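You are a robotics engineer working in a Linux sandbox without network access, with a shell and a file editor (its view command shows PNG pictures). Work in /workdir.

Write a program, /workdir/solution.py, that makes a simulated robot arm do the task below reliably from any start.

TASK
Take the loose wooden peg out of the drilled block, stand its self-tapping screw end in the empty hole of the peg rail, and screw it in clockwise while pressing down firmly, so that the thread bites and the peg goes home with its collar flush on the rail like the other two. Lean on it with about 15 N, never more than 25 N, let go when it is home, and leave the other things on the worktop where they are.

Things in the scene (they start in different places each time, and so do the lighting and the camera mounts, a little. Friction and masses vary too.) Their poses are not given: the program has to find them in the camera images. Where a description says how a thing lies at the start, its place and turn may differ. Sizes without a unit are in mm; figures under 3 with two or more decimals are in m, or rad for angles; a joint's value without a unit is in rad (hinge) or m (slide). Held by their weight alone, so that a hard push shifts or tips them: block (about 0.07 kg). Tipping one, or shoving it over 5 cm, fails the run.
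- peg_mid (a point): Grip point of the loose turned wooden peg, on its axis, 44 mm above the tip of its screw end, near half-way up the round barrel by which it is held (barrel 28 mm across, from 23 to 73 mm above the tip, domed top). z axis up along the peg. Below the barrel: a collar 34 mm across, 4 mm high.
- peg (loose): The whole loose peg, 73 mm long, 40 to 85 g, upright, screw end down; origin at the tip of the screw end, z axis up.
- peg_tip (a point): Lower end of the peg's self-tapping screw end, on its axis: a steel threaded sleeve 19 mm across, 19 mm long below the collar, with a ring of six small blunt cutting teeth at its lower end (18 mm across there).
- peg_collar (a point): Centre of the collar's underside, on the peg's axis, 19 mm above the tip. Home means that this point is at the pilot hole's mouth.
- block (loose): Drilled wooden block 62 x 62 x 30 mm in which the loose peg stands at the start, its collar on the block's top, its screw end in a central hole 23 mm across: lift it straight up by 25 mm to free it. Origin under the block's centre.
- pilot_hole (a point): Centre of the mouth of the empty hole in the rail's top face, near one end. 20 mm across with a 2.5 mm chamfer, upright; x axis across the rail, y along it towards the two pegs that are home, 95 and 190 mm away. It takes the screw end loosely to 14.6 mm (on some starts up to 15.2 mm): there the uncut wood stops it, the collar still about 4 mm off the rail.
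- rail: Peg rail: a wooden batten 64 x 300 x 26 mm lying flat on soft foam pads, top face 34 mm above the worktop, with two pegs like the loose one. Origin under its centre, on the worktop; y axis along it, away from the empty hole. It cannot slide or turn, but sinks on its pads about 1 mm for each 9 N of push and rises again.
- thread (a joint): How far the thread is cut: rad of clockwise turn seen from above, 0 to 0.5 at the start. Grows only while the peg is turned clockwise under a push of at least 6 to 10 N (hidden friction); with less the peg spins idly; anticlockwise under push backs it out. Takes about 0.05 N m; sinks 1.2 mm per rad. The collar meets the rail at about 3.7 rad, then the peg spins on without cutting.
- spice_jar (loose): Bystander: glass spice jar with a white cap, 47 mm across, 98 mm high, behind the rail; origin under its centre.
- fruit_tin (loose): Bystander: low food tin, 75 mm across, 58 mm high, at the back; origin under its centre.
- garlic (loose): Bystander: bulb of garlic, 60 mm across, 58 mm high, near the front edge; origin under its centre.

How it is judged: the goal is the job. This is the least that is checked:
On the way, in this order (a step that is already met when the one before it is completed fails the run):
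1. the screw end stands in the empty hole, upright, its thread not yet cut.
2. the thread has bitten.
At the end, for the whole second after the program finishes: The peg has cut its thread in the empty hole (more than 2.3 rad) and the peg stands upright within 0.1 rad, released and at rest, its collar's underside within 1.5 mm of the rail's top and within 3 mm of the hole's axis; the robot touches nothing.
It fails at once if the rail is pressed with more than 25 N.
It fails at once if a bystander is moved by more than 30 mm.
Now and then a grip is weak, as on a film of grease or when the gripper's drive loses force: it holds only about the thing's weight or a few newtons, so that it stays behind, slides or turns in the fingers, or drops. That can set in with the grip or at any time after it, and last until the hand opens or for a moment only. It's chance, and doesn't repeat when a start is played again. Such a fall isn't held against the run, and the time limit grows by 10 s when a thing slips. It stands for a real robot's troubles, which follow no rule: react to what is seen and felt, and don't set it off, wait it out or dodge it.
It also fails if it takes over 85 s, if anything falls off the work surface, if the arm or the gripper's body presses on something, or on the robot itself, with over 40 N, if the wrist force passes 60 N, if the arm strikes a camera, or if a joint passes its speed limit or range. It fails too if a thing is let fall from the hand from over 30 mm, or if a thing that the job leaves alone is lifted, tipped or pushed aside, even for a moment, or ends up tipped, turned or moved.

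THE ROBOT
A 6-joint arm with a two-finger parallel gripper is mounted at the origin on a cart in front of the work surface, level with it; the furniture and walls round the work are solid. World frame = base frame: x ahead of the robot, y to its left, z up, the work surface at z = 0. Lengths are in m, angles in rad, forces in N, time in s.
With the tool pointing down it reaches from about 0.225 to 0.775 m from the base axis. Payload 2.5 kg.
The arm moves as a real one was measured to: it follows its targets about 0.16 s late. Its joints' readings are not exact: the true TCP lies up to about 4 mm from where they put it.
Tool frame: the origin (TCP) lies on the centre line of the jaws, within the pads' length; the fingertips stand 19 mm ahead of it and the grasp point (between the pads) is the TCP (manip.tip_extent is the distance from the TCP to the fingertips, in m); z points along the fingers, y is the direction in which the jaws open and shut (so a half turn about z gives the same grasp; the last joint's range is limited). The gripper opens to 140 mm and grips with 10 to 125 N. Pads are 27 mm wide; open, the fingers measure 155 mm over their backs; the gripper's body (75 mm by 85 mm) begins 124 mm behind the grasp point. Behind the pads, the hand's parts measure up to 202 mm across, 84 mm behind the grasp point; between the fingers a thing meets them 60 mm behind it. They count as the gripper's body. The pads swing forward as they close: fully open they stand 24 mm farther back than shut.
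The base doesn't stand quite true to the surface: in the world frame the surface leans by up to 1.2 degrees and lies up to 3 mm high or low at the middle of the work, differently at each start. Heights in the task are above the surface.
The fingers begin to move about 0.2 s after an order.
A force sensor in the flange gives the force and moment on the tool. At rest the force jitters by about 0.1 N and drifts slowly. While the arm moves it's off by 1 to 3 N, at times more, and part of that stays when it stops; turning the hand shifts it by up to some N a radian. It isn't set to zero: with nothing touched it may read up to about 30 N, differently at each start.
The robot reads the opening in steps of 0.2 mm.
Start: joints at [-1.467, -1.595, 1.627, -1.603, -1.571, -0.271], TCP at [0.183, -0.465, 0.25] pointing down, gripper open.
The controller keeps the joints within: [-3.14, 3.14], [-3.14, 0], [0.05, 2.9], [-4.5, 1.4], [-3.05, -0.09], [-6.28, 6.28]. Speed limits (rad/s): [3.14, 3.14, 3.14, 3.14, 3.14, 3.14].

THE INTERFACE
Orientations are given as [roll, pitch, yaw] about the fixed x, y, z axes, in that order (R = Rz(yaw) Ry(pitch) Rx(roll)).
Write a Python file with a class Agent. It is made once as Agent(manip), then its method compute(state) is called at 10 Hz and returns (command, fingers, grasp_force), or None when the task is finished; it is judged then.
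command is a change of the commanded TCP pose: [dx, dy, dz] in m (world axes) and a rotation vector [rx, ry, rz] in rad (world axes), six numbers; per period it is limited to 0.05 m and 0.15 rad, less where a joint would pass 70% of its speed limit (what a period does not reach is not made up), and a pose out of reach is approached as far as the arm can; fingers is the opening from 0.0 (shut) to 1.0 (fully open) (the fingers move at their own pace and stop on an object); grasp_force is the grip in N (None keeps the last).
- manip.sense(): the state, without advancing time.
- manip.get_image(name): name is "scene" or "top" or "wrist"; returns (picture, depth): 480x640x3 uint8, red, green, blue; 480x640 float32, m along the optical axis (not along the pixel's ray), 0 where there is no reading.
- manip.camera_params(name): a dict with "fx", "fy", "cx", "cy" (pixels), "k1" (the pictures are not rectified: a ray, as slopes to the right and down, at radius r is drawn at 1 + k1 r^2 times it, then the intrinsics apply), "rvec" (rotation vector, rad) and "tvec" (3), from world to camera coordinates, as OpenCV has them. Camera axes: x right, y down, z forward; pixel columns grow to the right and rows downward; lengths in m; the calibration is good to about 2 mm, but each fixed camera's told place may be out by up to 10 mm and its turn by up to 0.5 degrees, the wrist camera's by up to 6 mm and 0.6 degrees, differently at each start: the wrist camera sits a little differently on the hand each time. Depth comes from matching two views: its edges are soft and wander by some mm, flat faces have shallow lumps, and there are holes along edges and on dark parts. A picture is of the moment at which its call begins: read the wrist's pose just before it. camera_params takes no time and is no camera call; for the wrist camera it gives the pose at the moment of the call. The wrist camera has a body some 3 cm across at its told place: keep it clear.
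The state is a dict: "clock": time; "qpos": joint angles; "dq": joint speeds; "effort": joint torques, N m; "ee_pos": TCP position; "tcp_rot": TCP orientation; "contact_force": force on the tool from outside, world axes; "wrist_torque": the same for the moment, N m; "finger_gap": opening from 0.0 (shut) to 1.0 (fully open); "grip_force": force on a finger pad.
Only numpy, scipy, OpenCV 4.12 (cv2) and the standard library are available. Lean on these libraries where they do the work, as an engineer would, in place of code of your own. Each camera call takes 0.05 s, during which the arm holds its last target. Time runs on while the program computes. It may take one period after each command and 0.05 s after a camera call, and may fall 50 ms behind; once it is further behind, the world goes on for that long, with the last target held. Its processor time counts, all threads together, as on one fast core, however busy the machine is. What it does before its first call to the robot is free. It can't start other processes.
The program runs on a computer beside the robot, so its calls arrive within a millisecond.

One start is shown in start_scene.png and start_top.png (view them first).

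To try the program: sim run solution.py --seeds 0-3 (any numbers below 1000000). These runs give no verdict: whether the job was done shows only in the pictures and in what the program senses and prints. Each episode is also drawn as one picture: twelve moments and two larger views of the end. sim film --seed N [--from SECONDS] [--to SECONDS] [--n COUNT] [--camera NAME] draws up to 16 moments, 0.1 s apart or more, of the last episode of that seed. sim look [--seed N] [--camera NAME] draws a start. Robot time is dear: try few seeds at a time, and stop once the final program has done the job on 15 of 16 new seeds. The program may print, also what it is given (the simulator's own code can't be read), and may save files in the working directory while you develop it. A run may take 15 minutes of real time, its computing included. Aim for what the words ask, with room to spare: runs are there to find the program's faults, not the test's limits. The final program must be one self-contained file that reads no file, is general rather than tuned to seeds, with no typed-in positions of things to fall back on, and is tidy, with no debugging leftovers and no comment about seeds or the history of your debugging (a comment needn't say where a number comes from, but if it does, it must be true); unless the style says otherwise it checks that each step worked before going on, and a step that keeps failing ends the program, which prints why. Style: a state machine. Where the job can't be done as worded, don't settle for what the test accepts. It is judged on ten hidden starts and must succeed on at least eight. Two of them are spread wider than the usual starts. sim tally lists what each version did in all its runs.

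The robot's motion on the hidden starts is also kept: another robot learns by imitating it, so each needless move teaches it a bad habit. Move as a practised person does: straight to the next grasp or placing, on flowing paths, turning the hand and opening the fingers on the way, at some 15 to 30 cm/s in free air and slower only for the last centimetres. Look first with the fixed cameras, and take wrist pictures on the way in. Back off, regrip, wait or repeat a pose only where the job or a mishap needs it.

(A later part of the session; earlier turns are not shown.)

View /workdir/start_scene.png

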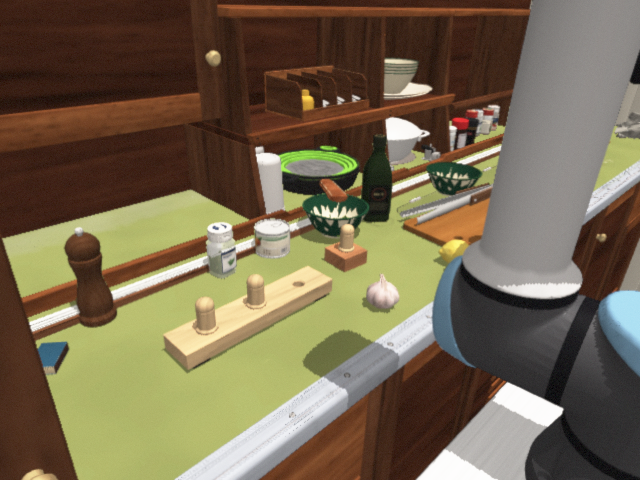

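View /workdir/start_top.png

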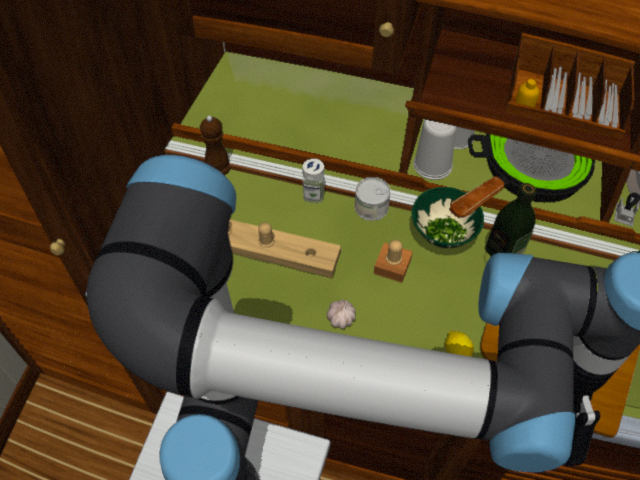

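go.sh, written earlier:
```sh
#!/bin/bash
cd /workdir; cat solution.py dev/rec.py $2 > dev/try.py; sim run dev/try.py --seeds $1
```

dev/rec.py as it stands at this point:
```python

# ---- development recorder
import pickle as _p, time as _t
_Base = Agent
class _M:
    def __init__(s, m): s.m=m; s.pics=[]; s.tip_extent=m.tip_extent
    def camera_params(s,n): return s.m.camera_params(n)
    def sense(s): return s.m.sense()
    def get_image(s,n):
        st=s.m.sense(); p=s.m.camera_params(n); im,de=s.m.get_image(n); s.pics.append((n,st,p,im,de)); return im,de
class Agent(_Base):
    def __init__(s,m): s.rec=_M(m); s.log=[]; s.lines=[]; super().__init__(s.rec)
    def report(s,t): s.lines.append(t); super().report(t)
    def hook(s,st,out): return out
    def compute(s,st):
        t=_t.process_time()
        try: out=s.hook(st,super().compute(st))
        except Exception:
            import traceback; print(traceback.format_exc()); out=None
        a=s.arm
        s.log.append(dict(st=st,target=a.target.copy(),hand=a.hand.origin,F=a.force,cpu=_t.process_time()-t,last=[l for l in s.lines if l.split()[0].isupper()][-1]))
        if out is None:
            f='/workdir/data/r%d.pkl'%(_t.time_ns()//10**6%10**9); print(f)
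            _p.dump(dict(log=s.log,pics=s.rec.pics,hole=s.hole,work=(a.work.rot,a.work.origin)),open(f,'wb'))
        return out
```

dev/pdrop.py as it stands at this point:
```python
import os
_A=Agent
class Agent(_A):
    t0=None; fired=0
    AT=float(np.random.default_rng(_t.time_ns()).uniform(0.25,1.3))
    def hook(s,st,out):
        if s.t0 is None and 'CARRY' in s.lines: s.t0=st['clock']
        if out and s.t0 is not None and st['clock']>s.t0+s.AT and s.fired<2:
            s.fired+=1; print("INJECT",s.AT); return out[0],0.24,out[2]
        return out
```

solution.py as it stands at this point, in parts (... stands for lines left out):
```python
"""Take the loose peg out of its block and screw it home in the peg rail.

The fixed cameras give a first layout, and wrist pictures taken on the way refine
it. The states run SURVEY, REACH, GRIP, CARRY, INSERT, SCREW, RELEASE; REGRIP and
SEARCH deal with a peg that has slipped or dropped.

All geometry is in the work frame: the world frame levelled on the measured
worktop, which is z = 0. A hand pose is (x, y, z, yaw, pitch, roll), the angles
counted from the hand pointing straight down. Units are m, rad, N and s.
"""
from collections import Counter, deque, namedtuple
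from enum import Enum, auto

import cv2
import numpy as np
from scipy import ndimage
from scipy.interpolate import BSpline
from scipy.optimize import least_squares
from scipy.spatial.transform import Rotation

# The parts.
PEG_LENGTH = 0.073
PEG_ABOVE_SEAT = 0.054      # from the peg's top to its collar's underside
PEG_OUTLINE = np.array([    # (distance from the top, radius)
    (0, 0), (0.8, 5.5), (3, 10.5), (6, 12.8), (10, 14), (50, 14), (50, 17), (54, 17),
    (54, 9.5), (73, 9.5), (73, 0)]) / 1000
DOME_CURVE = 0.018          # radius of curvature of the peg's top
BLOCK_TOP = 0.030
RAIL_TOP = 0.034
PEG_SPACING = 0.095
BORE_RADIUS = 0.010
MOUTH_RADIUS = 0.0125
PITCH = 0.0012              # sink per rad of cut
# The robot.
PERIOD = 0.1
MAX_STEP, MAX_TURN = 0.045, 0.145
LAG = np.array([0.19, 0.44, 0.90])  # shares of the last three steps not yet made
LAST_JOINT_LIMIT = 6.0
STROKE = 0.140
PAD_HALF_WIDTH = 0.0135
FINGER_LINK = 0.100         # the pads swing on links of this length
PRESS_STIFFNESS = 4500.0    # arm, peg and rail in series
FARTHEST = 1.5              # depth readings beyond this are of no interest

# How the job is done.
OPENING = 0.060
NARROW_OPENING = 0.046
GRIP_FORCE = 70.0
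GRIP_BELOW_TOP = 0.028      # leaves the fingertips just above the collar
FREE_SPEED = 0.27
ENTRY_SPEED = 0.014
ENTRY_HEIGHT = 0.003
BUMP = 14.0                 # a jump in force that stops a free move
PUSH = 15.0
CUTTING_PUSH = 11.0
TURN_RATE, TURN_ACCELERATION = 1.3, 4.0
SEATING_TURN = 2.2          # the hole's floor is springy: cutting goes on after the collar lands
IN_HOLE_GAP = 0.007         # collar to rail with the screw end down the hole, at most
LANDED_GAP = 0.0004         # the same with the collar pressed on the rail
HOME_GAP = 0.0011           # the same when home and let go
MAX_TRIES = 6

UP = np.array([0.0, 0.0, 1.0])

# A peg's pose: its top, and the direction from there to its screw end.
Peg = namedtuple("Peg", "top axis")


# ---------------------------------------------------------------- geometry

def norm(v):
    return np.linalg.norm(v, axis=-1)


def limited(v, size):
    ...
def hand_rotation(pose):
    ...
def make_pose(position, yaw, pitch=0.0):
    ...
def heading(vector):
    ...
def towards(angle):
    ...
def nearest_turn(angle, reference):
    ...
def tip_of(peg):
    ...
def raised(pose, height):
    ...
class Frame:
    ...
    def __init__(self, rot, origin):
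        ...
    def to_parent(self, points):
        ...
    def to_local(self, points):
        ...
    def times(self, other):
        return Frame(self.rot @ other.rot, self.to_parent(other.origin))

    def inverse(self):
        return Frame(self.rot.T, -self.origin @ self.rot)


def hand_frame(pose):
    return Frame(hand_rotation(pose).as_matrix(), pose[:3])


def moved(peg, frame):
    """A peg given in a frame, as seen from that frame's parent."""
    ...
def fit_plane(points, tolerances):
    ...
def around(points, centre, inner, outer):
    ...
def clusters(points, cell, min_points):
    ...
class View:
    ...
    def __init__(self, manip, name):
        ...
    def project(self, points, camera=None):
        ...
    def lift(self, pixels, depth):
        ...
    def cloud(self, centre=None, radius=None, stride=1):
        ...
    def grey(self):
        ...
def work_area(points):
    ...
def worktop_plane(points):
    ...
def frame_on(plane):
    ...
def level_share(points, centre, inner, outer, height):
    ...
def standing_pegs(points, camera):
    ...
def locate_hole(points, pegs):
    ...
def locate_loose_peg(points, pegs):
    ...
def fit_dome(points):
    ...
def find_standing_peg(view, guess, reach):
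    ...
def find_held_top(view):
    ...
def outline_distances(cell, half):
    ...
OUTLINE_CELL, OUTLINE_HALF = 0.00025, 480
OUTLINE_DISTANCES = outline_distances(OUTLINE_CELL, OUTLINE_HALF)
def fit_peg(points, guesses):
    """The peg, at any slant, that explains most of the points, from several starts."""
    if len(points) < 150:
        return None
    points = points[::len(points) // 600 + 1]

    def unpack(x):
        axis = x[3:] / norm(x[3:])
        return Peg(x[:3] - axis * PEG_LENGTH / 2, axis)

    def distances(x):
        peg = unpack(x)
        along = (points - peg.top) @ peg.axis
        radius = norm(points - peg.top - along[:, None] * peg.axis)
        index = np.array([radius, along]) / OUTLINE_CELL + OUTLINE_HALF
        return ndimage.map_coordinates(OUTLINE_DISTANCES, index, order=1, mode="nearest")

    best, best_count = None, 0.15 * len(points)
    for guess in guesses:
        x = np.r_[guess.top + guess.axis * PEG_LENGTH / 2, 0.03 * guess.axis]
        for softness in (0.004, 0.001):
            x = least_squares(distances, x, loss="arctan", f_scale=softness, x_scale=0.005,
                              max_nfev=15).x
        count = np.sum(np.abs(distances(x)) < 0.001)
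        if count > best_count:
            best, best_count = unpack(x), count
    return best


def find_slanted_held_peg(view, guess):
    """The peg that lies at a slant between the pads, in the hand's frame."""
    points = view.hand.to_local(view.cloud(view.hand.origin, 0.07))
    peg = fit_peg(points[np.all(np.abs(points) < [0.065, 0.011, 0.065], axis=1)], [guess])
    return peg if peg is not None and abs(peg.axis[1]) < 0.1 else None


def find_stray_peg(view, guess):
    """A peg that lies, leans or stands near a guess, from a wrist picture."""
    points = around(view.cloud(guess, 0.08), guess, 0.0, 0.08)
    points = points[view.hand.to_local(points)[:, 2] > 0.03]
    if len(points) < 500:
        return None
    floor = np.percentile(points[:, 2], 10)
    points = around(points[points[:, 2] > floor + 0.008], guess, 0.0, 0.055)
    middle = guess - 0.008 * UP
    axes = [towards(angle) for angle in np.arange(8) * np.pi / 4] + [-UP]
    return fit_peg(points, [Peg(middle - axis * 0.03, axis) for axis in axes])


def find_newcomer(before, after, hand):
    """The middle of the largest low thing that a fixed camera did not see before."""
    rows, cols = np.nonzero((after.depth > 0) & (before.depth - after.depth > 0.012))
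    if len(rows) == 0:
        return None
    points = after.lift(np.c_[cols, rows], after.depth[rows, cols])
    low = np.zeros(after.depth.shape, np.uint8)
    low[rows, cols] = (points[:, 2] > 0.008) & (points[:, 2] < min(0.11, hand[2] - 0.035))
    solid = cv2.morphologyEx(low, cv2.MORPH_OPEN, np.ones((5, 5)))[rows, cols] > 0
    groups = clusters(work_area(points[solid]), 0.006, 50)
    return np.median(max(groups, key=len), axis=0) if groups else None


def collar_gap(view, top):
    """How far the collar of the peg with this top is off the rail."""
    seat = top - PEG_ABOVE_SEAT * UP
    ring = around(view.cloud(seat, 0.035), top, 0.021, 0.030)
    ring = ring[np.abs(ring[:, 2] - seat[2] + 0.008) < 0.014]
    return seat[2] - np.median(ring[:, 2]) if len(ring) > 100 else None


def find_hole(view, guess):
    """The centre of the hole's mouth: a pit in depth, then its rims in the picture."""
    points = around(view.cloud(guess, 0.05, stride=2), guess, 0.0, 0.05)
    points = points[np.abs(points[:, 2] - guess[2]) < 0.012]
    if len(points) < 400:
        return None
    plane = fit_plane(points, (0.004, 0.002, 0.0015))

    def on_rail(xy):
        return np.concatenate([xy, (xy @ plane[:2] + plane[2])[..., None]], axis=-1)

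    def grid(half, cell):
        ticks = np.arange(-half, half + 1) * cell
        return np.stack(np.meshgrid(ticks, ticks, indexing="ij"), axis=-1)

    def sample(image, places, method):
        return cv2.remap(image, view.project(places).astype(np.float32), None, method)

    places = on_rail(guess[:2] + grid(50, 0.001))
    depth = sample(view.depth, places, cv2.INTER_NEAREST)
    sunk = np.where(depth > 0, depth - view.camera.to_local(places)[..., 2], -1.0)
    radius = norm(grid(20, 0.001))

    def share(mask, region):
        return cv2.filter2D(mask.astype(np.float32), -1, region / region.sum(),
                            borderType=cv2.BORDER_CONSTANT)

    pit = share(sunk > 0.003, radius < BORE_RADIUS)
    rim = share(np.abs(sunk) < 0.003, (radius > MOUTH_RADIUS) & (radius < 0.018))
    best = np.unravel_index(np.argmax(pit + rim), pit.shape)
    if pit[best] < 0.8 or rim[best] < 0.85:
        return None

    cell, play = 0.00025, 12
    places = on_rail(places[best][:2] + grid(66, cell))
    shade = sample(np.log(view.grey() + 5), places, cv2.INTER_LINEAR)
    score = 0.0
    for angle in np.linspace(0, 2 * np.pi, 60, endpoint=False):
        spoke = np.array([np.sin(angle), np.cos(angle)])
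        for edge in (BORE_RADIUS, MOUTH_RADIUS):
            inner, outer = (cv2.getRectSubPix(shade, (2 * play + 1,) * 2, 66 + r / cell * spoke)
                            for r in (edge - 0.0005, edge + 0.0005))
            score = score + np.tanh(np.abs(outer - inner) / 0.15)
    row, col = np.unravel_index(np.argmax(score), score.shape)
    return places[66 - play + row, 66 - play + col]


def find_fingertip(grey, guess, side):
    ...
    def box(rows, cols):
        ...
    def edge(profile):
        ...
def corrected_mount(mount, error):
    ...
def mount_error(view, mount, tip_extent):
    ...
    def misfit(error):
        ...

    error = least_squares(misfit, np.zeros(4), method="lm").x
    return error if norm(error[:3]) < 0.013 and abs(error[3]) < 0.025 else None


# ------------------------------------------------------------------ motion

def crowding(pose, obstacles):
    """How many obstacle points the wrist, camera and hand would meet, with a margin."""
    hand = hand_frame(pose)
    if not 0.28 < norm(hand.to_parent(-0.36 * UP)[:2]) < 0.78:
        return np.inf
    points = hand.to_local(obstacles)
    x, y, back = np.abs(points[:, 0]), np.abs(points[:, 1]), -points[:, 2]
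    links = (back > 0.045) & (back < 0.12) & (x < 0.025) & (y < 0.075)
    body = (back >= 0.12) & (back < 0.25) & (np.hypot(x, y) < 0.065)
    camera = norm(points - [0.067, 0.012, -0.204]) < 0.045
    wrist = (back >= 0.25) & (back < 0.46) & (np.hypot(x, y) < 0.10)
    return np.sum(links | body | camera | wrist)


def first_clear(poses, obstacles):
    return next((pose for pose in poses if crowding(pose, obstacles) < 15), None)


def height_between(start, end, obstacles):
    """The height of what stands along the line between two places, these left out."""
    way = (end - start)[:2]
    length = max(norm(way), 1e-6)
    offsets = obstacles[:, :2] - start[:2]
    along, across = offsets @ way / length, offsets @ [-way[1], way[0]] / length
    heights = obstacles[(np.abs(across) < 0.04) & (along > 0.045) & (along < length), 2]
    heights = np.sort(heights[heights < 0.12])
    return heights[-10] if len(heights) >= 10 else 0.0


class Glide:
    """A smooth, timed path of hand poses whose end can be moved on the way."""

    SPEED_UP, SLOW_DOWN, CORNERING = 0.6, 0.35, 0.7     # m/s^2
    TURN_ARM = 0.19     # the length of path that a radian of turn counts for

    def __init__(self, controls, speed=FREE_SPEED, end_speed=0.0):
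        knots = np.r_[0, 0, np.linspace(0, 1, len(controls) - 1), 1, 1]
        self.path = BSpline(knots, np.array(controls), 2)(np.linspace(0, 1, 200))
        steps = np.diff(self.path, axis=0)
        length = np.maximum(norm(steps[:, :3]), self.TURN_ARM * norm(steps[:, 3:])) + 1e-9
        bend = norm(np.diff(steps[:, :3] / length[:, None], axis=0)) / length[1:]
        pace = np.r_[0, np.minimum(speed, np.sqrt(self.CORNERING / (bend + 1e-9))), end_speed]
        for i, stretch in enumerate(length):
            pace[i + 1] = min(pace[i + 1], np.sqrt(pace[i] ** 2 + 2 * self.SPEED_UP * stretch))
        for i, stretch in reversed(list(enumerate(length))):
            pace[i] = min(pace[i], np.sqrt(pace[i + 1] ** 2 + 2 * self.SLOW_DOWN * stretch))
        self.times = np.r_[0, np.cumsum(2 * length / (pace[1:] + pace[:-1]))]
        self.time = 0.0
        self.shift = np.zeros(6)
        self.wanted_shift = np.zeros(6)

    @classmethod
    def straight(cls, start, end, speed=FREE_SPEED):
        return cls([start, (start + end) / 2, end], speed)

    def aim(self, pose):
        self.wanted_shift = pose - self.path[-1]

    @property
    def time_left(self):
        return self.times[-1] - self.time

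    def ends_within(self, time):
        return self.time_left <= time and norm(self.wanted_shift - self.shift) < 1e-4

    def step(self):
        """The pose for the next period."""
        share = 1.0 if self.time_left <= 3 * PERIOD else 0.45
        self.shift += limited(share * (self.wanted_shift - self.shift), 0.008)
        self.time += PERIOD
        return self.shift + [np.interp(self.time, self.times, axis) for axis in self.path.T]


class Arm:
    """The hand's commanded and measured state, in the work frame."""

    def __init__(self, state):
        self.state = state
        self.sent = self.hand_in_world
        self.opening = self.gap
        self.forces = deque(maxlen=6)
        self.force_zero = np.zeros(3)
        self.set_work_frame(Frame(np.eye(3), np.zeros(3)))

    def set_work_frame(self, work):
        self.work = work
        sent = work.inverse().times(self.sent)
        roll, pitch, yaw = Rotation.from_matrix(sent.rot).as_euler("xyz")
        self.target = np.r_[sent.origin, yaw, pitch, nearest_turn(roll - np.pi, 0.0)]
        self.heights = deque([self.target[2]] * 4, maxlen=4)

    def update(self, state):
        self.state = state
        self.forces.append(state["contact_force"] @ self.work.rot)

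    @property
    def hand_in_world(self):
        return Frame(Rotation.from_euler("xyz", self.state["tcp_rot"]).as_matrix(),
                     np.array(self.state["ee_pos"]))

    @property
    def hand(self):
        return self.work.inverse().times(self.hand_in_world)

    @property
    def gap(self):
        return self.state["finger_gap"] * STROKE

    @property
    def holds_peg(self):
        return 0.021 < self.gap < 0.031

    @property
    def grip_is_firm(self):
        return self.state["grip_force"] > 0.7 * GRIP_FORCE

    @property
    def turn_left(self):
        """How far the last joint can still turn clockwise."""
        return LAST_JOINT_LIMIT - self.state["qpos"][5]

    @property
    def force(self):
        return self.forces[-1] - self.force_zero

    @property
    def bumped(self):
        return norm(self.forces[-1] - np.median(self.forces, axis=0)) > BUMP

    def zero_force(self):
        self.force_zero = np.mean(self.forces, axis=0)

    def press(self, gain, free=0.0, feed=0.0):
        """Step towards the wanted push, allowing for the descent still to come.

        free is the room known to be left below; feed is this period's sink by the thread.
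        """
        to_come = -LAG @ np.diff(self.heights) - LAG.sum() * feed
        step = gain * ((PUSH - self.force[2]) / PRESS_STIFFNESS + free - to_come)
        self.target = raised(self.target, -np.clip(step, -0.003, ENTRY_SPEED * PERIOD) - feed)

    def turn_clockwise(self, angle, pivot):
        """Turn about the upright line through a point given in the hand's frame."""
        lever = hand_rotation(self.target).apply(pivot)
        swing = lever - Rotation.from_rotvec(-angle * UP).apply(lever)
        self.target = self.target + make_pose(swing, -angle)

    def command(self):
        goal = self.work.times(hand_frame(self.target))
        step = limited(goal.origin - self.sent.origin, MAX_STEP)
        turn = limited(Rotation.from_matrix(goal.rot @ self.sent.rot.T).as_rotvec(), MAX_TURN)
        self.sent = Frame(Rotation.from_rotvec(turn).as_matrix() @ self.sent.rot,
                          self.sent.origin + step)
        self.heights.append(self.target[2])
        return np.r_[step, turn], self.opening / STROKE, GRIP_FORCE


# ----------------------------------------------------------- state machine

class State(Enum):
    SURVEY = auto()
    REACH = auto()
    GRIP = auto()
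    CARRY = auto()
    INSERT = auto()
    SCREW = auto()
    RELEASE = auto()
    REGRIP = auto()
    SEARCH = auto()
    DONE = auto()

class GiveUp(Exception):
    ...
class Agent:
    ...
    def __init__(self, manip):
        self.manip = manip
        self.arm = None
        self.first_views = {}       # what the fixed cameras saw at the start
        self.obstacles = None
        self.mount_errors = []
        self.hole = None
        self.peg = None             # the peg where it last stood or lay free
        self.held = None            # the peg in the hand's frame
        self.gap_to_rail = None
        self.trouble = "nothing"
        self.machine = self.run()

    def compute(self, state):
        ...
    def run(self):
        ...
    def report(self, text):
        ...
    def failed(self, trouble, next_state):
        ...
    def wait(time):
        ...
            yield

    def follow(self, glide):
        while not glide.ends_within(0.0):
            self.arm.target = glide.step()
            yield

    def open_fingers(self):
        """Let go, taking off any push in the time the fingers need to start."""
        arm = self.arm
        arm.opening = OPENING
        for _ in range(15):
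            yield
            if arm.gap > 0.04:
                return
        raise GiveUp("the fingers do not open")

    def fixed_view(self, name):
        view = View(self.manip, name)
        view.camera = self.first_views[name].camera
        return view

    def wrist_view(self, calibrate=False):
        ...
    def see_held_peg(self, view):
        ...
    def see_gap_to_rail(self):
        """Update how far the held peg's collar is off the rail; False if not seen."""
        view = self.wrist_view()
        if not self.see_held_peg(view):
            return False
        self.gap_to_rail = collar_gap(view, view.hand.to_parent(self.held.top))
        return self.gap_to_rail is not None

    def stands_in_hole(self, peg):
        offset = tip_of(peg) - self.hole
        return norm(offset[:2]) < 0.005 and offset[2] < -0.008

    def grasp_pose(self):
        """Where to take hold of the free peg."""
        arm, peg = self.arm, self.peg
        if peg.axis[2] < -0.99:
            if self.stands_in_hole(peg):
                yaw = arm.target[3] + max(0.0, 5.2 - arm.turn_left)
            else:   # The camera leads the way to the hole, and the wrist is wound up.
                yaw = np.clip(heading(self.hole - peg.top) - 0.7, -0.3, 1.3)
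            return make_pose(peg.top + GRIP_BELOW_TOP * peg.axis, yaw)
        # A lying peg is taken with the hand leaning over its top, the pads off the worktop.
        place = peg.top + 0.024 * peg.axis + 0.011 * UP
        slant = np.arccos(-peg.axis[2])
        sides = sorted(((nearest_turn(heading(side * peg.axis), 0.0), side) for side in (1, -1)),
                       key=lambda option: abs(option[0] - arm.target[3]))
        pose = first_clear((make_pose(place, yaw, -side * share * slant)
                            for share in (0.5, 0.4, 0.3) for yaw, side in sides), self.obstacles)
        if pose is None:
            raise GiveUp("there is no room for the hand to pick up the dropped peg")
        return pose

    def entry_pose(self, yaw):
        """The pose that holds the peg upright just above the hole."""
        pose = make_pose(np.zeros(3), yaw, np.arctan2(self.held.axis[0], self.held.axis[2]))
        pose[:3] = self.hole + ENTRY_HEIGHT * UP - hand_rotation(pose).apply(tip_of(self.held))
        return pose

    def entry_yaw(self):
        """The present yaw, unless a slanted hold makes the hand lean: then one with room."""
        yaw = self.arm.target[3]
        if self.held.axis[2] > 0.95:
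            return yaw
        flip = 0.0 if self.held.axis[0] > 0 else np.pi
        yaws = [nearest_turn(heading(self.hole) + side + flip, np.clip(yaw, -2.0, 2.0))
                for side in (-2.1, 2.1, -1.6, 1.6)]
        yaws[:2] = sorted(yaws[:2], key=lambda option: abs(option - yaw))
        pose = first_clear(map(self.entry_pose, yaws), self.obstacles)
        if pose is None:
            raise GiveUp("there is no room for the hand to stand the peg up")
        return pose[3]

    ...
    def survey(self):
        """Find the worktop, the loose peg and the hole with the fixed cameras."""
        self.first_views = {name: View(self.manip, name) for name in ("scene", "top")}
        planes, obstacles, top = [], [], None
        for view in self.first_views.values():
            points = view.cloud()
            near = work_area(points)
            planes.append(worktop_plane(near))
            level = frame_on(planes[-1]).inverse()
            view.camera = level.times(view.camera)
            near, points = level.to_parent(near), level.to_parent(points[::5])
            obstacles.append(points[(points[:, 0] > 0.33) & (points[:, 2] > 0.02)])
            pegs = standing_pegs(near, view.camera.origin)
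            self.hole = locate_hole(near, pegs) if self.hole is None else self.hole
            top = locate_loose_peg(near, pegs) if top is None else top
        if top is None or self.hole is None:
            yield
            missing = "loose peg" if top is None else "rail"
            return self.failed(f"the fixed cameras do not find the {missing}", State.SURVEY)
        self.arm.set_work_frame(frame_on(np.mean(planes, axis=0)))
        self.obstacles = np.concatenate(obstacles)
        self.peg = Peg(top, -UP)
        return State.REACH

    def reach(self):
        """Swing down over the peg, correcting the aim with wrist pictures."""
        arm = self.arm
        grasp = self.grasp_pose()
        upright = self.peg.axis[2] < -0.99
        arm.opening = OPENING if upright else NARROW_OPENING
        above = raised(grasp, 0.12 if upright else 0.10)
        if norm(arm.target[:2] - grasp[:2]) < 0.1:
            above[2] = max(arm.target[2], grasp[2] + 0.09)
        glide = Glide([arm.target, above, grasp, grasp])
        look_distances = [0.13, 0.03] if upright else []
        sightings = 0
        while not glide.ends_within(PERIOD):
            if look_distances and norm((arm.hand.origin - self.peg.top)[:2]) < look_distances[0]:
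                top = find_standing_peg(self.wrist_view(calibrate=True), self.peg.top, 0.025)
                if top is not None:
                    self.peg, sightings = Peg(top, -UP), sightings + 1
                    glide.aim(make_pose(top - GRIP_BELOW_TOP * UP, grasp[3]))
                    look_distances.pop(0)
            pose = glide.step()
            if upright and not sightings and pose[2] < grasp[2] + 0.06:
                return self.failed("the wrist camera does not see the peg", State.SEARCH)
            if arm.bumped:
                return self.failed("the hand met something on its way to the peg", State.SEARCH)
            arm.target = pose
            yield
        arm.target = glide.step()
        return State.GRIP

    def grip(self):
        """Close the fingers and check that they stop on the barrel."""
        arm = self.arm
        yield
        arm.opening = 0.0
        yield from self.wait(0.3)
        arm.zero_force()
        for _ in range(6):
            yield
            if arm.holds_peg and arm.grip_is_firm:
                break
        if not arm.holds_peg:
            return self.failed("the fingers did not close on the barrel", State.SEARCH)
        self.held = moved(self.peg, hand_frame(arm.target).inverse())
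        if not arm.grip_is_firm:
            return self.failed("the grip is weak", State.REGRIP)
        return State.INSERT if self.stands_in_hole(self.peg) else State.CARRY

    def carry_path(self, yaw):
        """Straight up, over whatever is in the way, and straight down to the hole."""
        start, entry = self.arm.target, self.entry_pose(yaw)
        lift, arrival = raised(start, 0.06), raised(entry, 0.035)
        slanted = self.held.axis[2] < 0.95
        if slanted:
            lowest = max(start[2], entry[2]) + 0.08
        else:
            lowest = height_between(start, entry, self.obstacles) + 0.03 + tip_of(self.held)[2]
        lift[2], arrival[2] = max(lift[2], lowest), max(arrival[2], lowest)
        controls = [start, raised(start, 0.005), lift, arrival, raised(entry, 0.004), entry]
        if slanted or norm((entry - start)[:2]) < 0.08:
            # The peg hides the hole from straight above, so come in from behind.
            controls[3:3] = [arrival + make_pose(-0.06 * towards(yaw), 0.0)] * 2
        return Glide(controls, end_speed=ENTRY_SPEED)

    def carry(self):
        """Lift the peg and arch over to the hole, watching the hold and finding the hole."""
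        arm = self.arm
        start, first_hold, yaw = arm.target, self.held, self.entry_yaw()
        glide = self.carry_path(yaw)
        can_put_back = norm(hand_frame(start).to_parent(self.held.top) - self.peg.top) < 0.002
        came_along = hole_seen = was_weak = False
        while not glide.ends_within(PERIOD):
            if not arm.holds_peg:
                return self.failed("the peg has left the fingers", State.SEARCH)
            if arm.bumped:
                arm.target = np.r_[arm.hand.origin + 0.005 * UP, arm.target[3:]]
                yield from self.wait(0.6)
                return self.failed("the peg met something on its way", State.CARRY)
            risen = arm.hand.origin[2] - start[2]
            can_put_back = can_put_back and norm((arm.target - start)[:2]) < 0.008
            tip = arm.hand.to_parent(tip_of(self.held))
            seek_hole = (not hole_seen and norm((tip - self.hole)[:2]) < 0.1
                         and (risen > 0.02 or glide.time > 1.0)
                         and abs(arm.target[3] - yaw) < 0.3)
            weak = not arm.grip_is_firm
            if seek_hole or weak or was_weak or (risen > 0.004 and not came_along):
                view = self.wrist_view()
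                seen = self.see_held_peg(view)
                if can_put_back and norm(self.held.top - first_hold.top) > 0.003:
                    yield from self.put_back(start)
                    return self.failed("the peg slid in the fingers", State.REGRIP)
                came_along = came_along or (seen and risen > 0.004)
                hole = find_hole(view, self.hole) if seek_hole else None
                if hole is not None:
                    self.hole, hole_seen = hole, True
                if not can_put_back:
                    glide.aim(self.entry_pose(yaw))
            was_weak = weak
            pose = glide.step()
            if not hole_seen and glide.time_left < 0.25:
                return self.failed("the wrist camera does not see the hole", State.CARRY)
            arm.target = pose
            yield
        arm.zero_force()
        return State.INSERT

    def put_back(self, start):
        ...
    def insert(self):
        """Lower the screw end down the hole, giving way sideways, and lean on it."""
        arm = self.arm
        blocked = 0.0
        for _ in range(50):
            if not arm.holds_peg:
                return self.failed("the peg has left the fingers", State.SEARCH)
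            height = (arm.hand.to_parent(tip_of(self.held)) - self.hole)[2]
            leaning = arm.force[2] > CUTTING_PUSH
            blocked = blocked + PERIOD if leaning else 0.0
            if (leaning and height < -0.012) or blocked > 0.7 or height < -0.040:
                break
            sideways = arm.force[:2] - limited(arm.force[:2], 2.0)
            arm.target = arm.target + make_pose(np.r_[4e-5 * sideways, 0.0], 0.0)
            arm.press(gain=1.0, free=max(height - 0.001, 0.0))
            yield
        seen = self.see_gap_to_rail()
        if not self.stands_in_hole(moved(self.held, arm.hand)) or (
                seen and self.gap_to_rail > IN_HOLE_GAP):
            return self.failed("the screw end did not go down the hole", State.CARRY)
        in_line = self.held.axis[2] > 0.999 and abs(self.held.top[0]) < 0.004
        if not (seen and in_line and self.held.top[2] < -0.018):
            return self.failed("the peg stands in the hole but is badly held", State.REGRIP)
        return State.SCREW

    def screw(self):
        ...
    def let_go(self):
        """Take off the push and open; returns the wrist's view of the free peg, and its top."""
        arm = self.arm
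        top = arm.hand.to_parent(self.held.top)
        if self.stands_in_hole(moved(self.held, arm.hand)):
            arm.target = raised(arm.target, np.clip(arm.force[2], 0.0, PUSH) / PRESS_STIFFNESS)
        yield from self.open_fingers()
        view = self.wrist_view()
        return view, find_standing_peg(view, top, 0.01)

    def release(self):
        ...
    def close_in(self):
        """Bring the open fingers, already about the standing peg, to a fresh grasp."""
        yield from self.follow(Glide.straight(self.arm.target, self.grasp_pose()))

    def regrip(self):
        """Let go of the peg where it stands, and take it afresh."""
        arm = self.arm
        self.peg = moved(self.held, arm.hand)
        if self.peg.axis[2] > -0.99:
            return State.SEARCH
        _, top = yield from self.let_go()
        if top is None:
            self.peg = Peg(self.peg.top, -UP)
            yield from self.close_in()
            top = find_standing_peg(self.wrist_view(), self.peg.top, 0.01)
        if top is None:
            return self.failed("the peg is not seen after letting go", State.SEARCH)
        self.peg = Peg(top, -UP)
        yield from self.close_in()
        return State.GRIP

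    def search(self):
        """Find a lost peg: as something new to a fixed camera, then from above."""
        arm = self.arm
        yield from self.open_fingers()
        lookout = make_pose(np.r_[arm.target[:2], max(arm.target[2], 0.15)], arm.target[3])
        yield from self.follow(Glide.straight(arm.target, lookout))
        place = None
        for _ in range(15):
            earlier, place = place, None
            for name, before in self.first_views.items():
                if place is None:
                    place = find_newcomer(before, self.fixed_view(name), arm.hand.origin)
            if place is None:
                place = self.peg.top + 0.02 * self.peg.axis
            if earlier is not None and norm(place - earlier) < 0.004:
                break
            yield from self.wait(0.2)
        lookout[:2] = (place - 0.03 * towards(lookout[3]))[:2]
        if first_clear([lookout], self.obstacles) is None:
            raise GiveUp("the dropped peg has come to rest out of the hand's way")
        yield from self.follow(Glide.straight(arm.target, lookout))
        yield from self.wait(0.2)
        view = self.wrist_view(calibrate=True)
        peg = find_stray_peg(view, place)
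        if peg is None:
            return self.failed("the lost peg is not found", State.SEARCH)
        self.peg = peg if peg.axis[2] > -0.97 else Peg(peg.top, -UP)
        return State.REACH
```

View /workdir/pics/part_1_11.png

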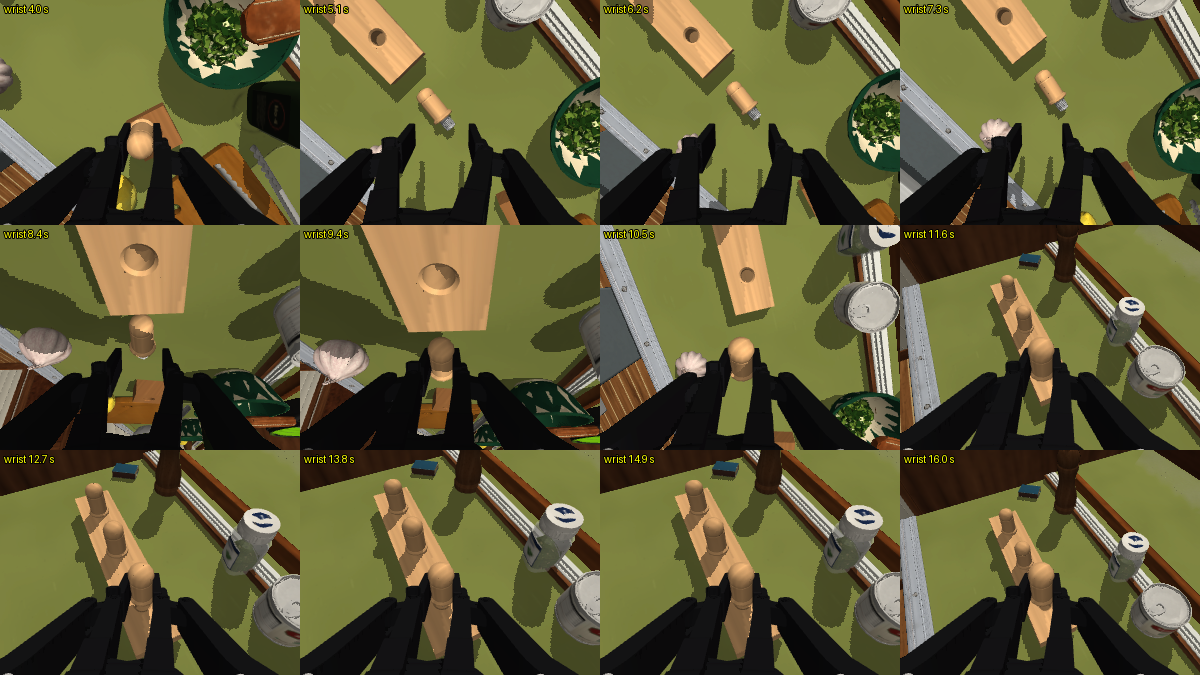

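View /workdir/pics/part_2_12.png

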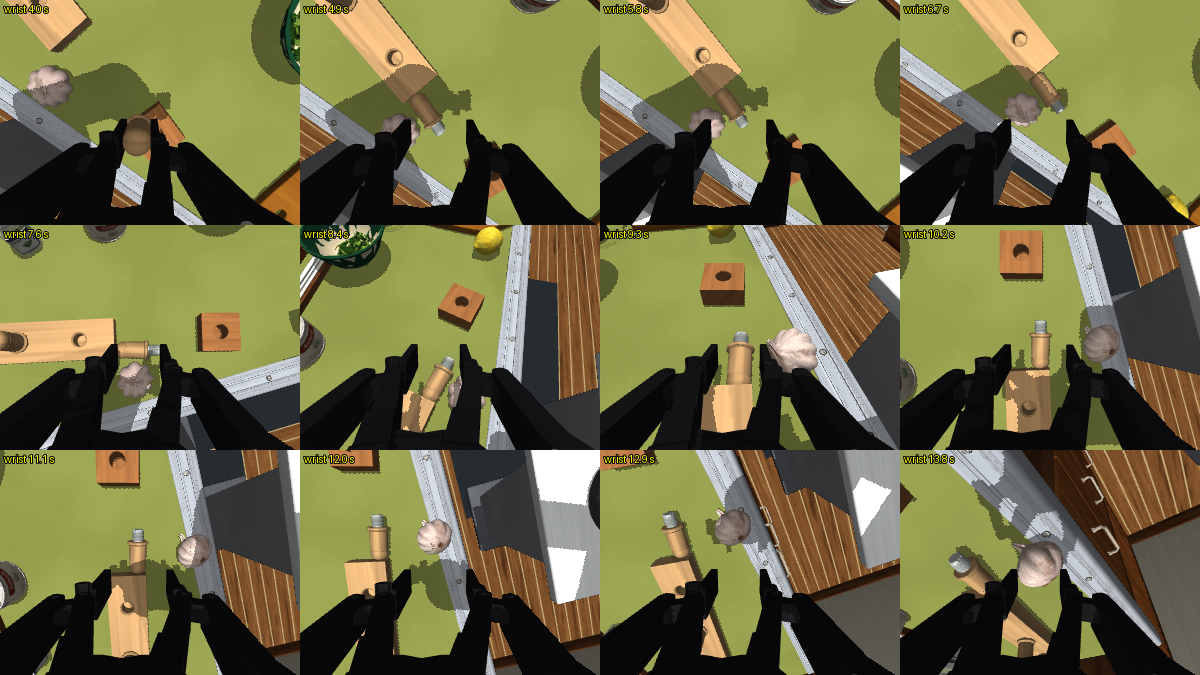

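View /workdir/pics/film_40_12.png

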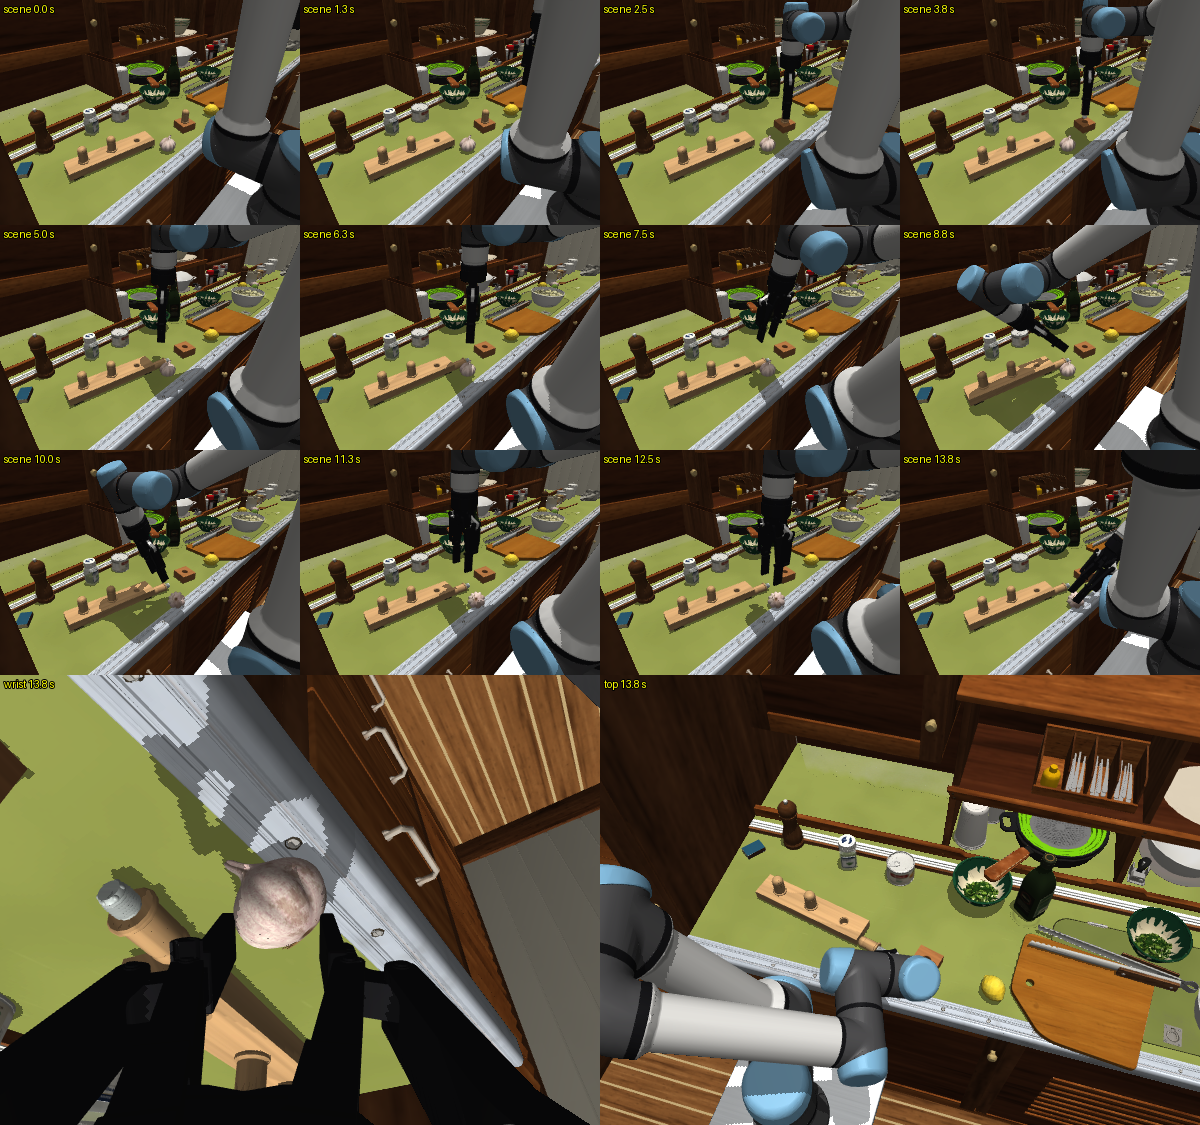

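```bash
cd /workdir; rm data/r*.pkl; python3 - <<'E'
s=open('solution.py').read()
def rep(a,b,new):
    global s
    i=s.index(a); j=s.index(b,i); s=s[:i]+new+s[j:]
def sub(a,b):
    global s
    assert s.count(a)==1,(a,s.count(a)); s=s.replace(a,b)
sub("from scipy.spatial.transform","from scipy.spatial import KDTree\nfrom scipy.spatial.transform")
sub("PEG_LENGTH = 0.073\n","PEG_LENGTH = 0.073\nBARREL = 0.028\n")
sub("NARROW_OPENING = 0.046\n","")
sub("HOME_GAP = 0.0011 ","HOME_GAP = 0.00115")
sub('''Peg = namedtuple("Peg", "top axis")
''','''Peg = namedtuple("Peg", "top axis")
# A grasp: the hand's pose, the opening to come in with, and the width that is gripped.
Grasp = namedtuple("Grasp", "pose opening width")
''')
sub("REGRIP and\nSEARCH deal with a peg that has slipped or dropped.","REGRIP,\nSEARCH and SHIFT deal with a peg that has slipped or dropped.")
sub('''def hand_frame(pose):''','''def is_upright(peg):
    return peg.axis[2] < -0.99


def off_peg(points, peg):
    """The distance of points from the peg's centre line."""
    along = np.clip((points - peg.top) @ peg.axis, 0.008, PEG_LENGTH - 0.008)
    return norm(points - peg.top - along[:, None] * peg.axis)


def hand_frame(pose):''')
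rep("def find_stray_peg","def find_newcomer",'''def find_stray_peg(view, guess):
    """A peg that lies, leans or stands near a guess, from a wrist picture.

    Returns the peg or None, the worktop's height there and the points of other things.
    """
    points = around(view.cloud(guess, 0.12, stride=2), guess, 0.0, 0.12)
    points = points[(view.hand.to_local(points)[:, 2] > 0.04) & (points[:, 2] > -0.02)]
    if len(points) < 1000:
        return None, None, None
    floor = np.median(points[points[:, 2] < np.percentile(points[:, 2], 20) + 0.004, 2])
    points = points[points[:, 2] > floor + 0.008]
    axes = [towards(angle) for angle in np.arange(8) * np.pi / 4] + [-UP]
    peg = fit_peg(around(points, guess, 0.0, 0.055),
                  [Peg(guess - 0.008 * UP - 0.03 * axis, axis) for axis in axes])
    if peg is None:
        return None, None, None
    if peg.axis[2] < -0.97:
        peg = Peg(peg.top, -UP)
    return peg, floor, points[off_peg(points, peg) > 0.020]


''')
sub('''    best, best_count = None, 0.15 * len(points)
''','''    best, best_count = None, 50
''')
sub('''        count = np.sum(np.abs(distances(x)) < 0.001)
        if count > best_count:
''','''        misfit = np.abs(distances(x))
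        count = np.sum(misfit < 0.001)
        # A thing of another shape leaves many points close to the outline but not on it.
        if count > max(best_count, 0.55 * np.sum(misfit < 0.005)):
''')
rep("def collar_gap","def find_hole",'''def collar_gap(view, top):
    """How far the collar of the peg with this top is off the rail."""
    seat = top - PEG_ABOVE_SEAT * UP
    points = around(view.cloud(seat, 0.055), top, 0.021, 0.055) - seat
    points = points[np.abs(points[:, 2] + 0.008) < 0.014]
    return -fit_plane(points, (0.003, 0.002, 0.0015))[2] if len(points) > 500 else None


''')
rep("def crowding","def height_between",'''def has_room(pose, opening, obstacles):
    """Whether the arm can reach this pose from above and keep clear of these points."""
    wrist = hand_frame(pose).to_parent(-0.36 * UP)
    if not 0.28 < norm(wrist[:2]) < 0.78:
        return False
    obstacles = around(obstacles, (pose[:3] + wrist) / 2, 0.0, 0.35)
    for height in (0.0, 0.015, 0.030, 0.045):
        points = hand_frame(raised(pose, height)).to_local(obstacles)
        x, y, back = np.abs(points[:, 0]), np.abs(points[:, 1]), -points[:, 2]
        pads = (back > -0.021) & (back < 0.04) & (x < 0.015) & (y < opening / 2 + 0.010)
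        links = (back >= 0.04) & (back < 0.12) & (x < 0.022) & (y < opening / 2 + 0.045)
        body = (back >= 0.12) & (back < 0.25) & (np.hypot(x, y) < 0.065)
        camera = norm(points - CAMERA_ON_HAND) < 0.040
        forearm = (back >= 0.25) & (back < 0.46) & (np.hypot(x, y) < 0.10)
        if np.sum(pads | links | body | camera | forearm) >= 10:
            return False
    return True


def grasps_of_lying_peg(peg, present_yaw):
    """Best first: leaning over the peg's top so as to stand it up, then from straight above."""
    slant = np.arccos(-peg.axis[2])
    yaw = nearest_turn(heading(peg.axis), np.clip(present_yaw, -1.5, 1.5))
    for share, below_top in ((0.5, 0.024), (0.4, 0.026), (0.0, 0.030), (0.0, 0.035), (0.0, 0.020)):
        place = peg.top + below_top * peg.axis + 0.011 * UP     # the pads stay off the worktop
        yield Grasp(make_pose(place, yaw, -share * slant), BARREL + 0.012, BARREL)
    if abs(peg.axis[2]) < 0.15:     # with no room beside it, by its two ends
        place = peg.top + PEG_LENGTH / 2 * peg.axis + 0.005 * UP
        yield Grasp(make_pose(place, yaw + np.pi / 2), PEG_LENGTH + 0.014, PEG_LENGTH)


''')
sub("FINGER_LINK = 0.100 ","CAMERA_ON_HAND = np.array([0.067, 0.012, -0.204])\nFINGER_LINK = 0.100 ")
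sub('''    @property
    def holds_peg(self):
        return 0.021 < self.gap < 0.031

''','')
sub("    SEARCH = auto()\n","    SEARCH = auto()\n    SHIFT = auto()\n")
sub('''        self.obstacles = None
''','''        self.obstacles = None       # points of all that stands on the worktop but the peg
        self.floor = 0.0            # the worktop's height as the wrist camera sees it
''')
sub('''        self.held = None            # the peg''','''        self.grasp = None
        self.held = None            # the peg''')
s=s.replace("arm.holds_peg","self.holds_peg")
sub('''    def stands_in_hole(self''','''    @property
    def holds_peg(self):
        return -0.007 < self.arm.gap - self.grasp.width < 0.003

    def stands_in_hole(self''')
rep("    def grasp_pose(self):","    def entry_pose",'''    def choose_grasp(self):
        """How to take hold of the free peg."""
        arm, peg = self.arm, self.peg
        if not is_upright(peg):
            for grasp in grasps_of_lying_peg(peg, arm.target[3]):
                if has_room(grasp.pose, grasp.opening, self.obstacles):
                    return grasp
            raise GiveUp("there is no room for the hand to pick up the dropped peg")
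        if self.stands_in_hole(peg):
            yaw = arm.target[3] + max(0.0, self.turn_needed() - arm.turn_left)
        else:   # The camera leads the way to the hole, and the wrist is wound up for screwing.
            yaw = np.clip(heading(self.hole - peg.top) - 0.7, -0.3, 1.3)
        return Grasp(make_pose(peg.top - GRIP_BELOW_TOP * UP, yaw), OPENING, BARREL)

    def turn_needed(self):
        """The turn that will see the peg standing in the hole home, with some to spare."""
        gap = (self.peg.top - self.hole)[2] - PEG_ABOVE_SEAT
        return np.clip(gap / PITCH, 0.5, 3.0) + SEATING_TURN + 0.3

''')
rep("        flip = 0.0 if","    # States.",'''        for side in (-2.1, 2.1, -1.6, 1.6):     # back towards the base first, else sideways
            option = nearest_turn(heading(self.hole) + side, np.clip(yaw, -1.5, 1.5))
            if has_room(raised(self.entry_pose(option), -0.01), BARREL, self.obstacles):
                return option
        raise GiveUp("there is no room for the hand to stand the peg up")

''')
sub('''        self.obstacles = np.concatenate(obstacles)
''','''        self.obstacles = around(np.concatenate(obstacles), top, 0.03, 1.0)
''')
rep('''        grasp = self.grasp_pose()
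        upright''',"        look_distances =",'''        self.grasp = self.choose_grasp()
        grasp, arm.opening = self.grasp.pose, self.grasp.opening
        upright = is_upright(self.peg)
        above = raised(grasp, 0.12)
        if upright and norm(arm.target[:2] - grasp[:2]) < 0.1:
            above[2] = max(arm.target[2], grasp[2] + 0.09)
        glide = Glide([arm.target, above, grasp, grasp], end_speed=0.0)
''')
sub("glide = Glide([arm.target, above, grasp, grasp], end_speed=0.0)","glide = Glide([arm.target, above, grasp, grasp])")
sub('''            if arm.bumped:
                return self.failed("the hand met''','''            if arm.bumped:
                arm.back_off()
                return self.failed("the hand met''')
sub('''                arm.target = np.r_[arm.hand.origin + 0.005 * UP, arm.target[3:]]
''','''                arm.back_off()
''')
sub('''    def turn_clockwise(''','''    def back_off(self):
        """Cancel the motion still to come and rise a little."""
        self.target = np.r_[self.hand.origin + 0.005 * UP, self.target[3:]]

    def turn_clockwise(''')
sub('''        return State.INSERT if self.stands_in_hole(self.peg) else State.CARRY
''','''        if self.stands_in_hole(self.peg) and is_upright(self.peg):
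            return State.INSERT
        return State.CARRY if self.held.axis[2] > 0.5 else State.SHIFT
''')
sub("the fingers did not close on the barrel","the fingers did not close on the peg")
sub('''        if slanted or norm((entry - start)[:2]) < 0.08:
''','''        if slanted:
            controls.insert(3, arrival)
        elif norm((entry - start)[:2]) < 0.08:
''')
sub('''                         and abs(arm.target[3] - yaw) < 0.3)
''','''                         and arm.hand.rot[:, 0] @ final_ahead > 0.99)
''')
sub('''        can_put_back = norm(hand_frame''','''        final_ahead = hand_frame(self.entry_pose(yaw)).rot[:, 0]
        can_put_back = norm(hand_frame''')
sub('''            return self.failed("the screw end did not go''','''            arm.back_off()
            yield from self.wait(0.6)
            return self.failed("the screw end did not go''')
sub('''        yield from self.follow(Glide.straight(self.arm.target, self.grasp_pose()))
''','''        self.grasp = self.choose_grasp()
        yield from self.follow(Glide.straight(self.arm.target, self.grasp.pose))
''')
sub("        if self.peg.axis[2] > -0.99:\n","        if not is_upright(self.peg):\n")
sub('''        arm.opening = OPENING
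        for _ in range(15):
            yield
            if arm.gap > 0.04:
''','''        arm.opening = max(OPENING, self.grasp.opening) if is_upright(self.peg) else self.grasp.opening
        for _ in range(15):
            yield
            if arm.gap > min(arm.opening - 0.003, 0.045 + self.grasp.width - BARREL):
''')
rep("    def open_fingers","    def fixed_view",'''    def open_fingers(self, opening):
        arm = self.arm
        arm.opening = opening
        for _ in range(15):
            yield
            if arm.gap > 0.75 * opening + 0.25 * self.grasp.width - 0.005:
                return
        raise GiveUp("the fingers do not open")

''')
sub('''        yield from self.open_fingers()
        view =''','''        yield from self.open_fingers(OPENING)
        view =''')
s=s[:s.index("    def search(self):")]+'''    def search(self):
        """Find a lost peg: as something new to a fixed camera, then from above."""
        arm = self.arm
        yield from self.open_fingers(self.grasp.opening)
        lookout = make_pose(np.r_[arm.target[:2], max(arm.target[2], 0.16)], arm.target[3])
        yield from self.follow(Glide([arm.target, np.r_[lookout[:3], arm.target[3:]], lookout]))
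        arm.opening = OPENING
        place = None
        for _ in range(15):     # until it has stopped rolling
            earlier, place = place, None
            for name, before in self.first_views.items():
                if place is None:
                    place = find_newcomer(before, self.fixed_view(name), arm.hand.origin)
            if place is None:
                place = self.peg.top + 0.02 * self.peg.axis
            if earlier is not None and norm(place - earlier) < 0.004:
                break
            yield from self.wait(0.2)
        lookout[:2] = (place - 0.06 * towards(lookout[3]))[:2]
        if not has_room(lookout, OPENING, self.obstacles):
            raise GiveUp("the dropped peg has come to rest where the hand cannot go")
        yield from self.follow(Glide.straight(arm.target, lookout))
        yield from self.wait(0.2)
        peg, floor, neighbours = find_stray_peg(self.wrist_view(calibrate=True), place)
        if peg is None:
            return self.failed("the lost peg is not found", State.SEARCH)
        self.peg, self.floor = peg, floor
        self.obstacles = np.r_[around(self.obstacles, place, 0.07, np.inf), neighbours]
        return State.REACH

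    def open_spot(self):
        """A nearby pose for the lying peg in which a leaning hand has room to take it."""
        offsets = np.mgrid[-0.2:0.2:0.01, -0.2:0.2:0.01].reshape(2, -1).T
        spots = self.peg.top[:2] + offsets
        room = KDTree(self.obstacles[::4, :2]).query(spots, k=3)[0][:, -1]
        merit = np.minimum(room, 0.08) - 0.1 * norm(offsets)
        merit[(spots[:, 0] < 0.42) | (norm(spots) > 0.62)] = -np.inf
        for spot in spots[np.argsort(-merit)[:10]]:
            axes = [towards(heading(spot) + side) for side in (np.pi / 2, -np.pi / 2)]
            for axis in sorted(axes, key=lambda option: -option @ self.peg.axis):
                peg = Peg(np.r_[spot, self.floor + 0.017] - PEG_LENGTH / 2 * axis, axis)
                grasp = next(grasps_of_lying_peg(peg, 0.0))
                if has_room(grasp.pose, grasp.opening, self.obstacles):
                    return peg
        raise GiveUp("there is no open spot on the worktop for the dropped peg")

    def shift(self):
        """Lay a peg that could only be taken from straight above on open worktop."""
        arm, laid = self.arm, self.open_spot()
        start = arm.target
        turn = nearest_turn(heading(laid.axis) - heading(self.peg.axis), 0.0)
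        end = make_pose(np.zeros(3), start[3] + turn)
        hanging = moved(self.held, hand_frame(end))
        underside = hanging.top[2] + np.min(
            PEG_OUTLINE @ [hanging.axis[2], -norm(hanging.axis[:2])])
        end[:2] = (laid.top - hanging.top)[:2]
        end[2] = max(self.floor + 0.002 - underside, self.floor + 0.024)
        yield from self.follow(Glide([start, start, raised(start, 0.14), raised(end, 0.14), end, end]))
        yield from self.wait(0.2)
        self.peg = laid
        return State.SEARCH
'''
open('solution.py','w').write(s)
r=open('dev/rec.py').read().replace("pics=s.rec.pics,","pics=s.rec.pics[:4]+s.rec.pics[4:][-22:],")
open('dev/rec.py','w').write(r)
E
cd dev; python3 - <<'E'
s=open('pdrop.py').read()
s=s.replace("AT=float(np.random.default_rng(_t.time_ns()).uniform(0.25,1.3))","AT=ATV").replace('print("INJECT",s.AT);','')
open('pdrop.py','w').write(s)
E
cat > drop.sh <<'E'
#!/bin/bash
cd /workdir; (echo "ATV=$2"; cat dev/pdrop.py) > dev/_p.py; dev/go.sh $1 dev/_p.py | grep -v "^1 run" | awk '/^ +[0-9.]+ s  [A-Z]+$/{printf "%s@%s ",$3,$1;next}{print}'
E
chmod +x drop.sh; ./drop.sh 11 0.976; ./drop.sh 12 0.682; ./drop.sh 14 1.296
```

```text
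seed 11: ran (33.29 s, 0.14 s of it while the program computed)
  peaks (forces smoothed over 0.04 s; joint_speed as a share of its limit): {'wrist_N': 31.06, 'joint_speed': 0.62}
  printed:
SURVEY@0.0 REACH@0.0 GRIP@2.7 CARRY@3.2       4.5 s  the peg has left the fingers
SEARCH@4.5 REACH@6.7 GRIP@9.6 CARRY@10.1 INSERT@14.5      16.7 s  the peg stands in the hole but is badly held
REGRIP@16.7 GRIP@18.5 INSERT@19.0 SCREW@19.4      23.7 s  the wrist is at the end of its turn
REGRIP@23.7 GRIP@27.8 INSERT@28.3      28.6 s  the peg stands in the hole but is badly held
REGRIP@28.6 GRIP@29.2 INSERT@29.7      30.0 s  the peg stands in the hole but is badly held
REGRIP@30.0 GRIP@30.6 INSERT@31.1      31.4 s  the peg stands in the hole but is badly held
REGRIP@31.4      32.0 s  giving up: GRIP tried 6 times; last trouble: the peg stands in the hole but is badly held
    /workdir/data/r217212119.pkl
seed 11 drawn, picture: /workdir/pics/film_41_11.png
seed 12: ran (8.13 s, 0.23 s of it while the program computed)
  peaks (forces smoothed over 0.04 s; joint_speed as a share of its limit): {'wrist_N': 5.54, 'joint_speed': 0.26}
  printed:
SURVEY@0.0 REACH@0.0 GRIP@2.7 CARRY@3.2       4.2 s  the peg has left the fingers
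SEARCH@4.2 REACH@6.6       6.6 s  giving up: there is no room for the hand to pick up the dropped peg
    /workdir/data/r217246882.pkl
seed 12 drawn, picture: /workdir/pics/film_42_12.png
seed 14: ran (26.17 s, 0.23 s of it while the program computed)
  peaks (forces smoothed over 0.04 s; joint_speed as a share of its limit): {'wrist_N': 16.62, 'joint_speed': 0.6}
  printed:
SURVEY@0.0 REACH@0.0 GRIP@2.9 CARRY@3.4       5.0 s  the peg has left the fingers
SEARCH@5.0 REACH@7.6 GRIP@9.8 CARRY@10.3 INSERT@14.5      16.5 s  the peg stands in the hole but is badly held
REGRIP@16.5 GRIP@18.2 INSERT@18.7 SCREW@19.1 RELEASE@23.5      24.9 s  the peg is home, its collar 0.78 mm off the rail
    /workdir/data/r217346931.pkl
seed 14 drawn, picture: /workdir/pics/film_43_14.png
```

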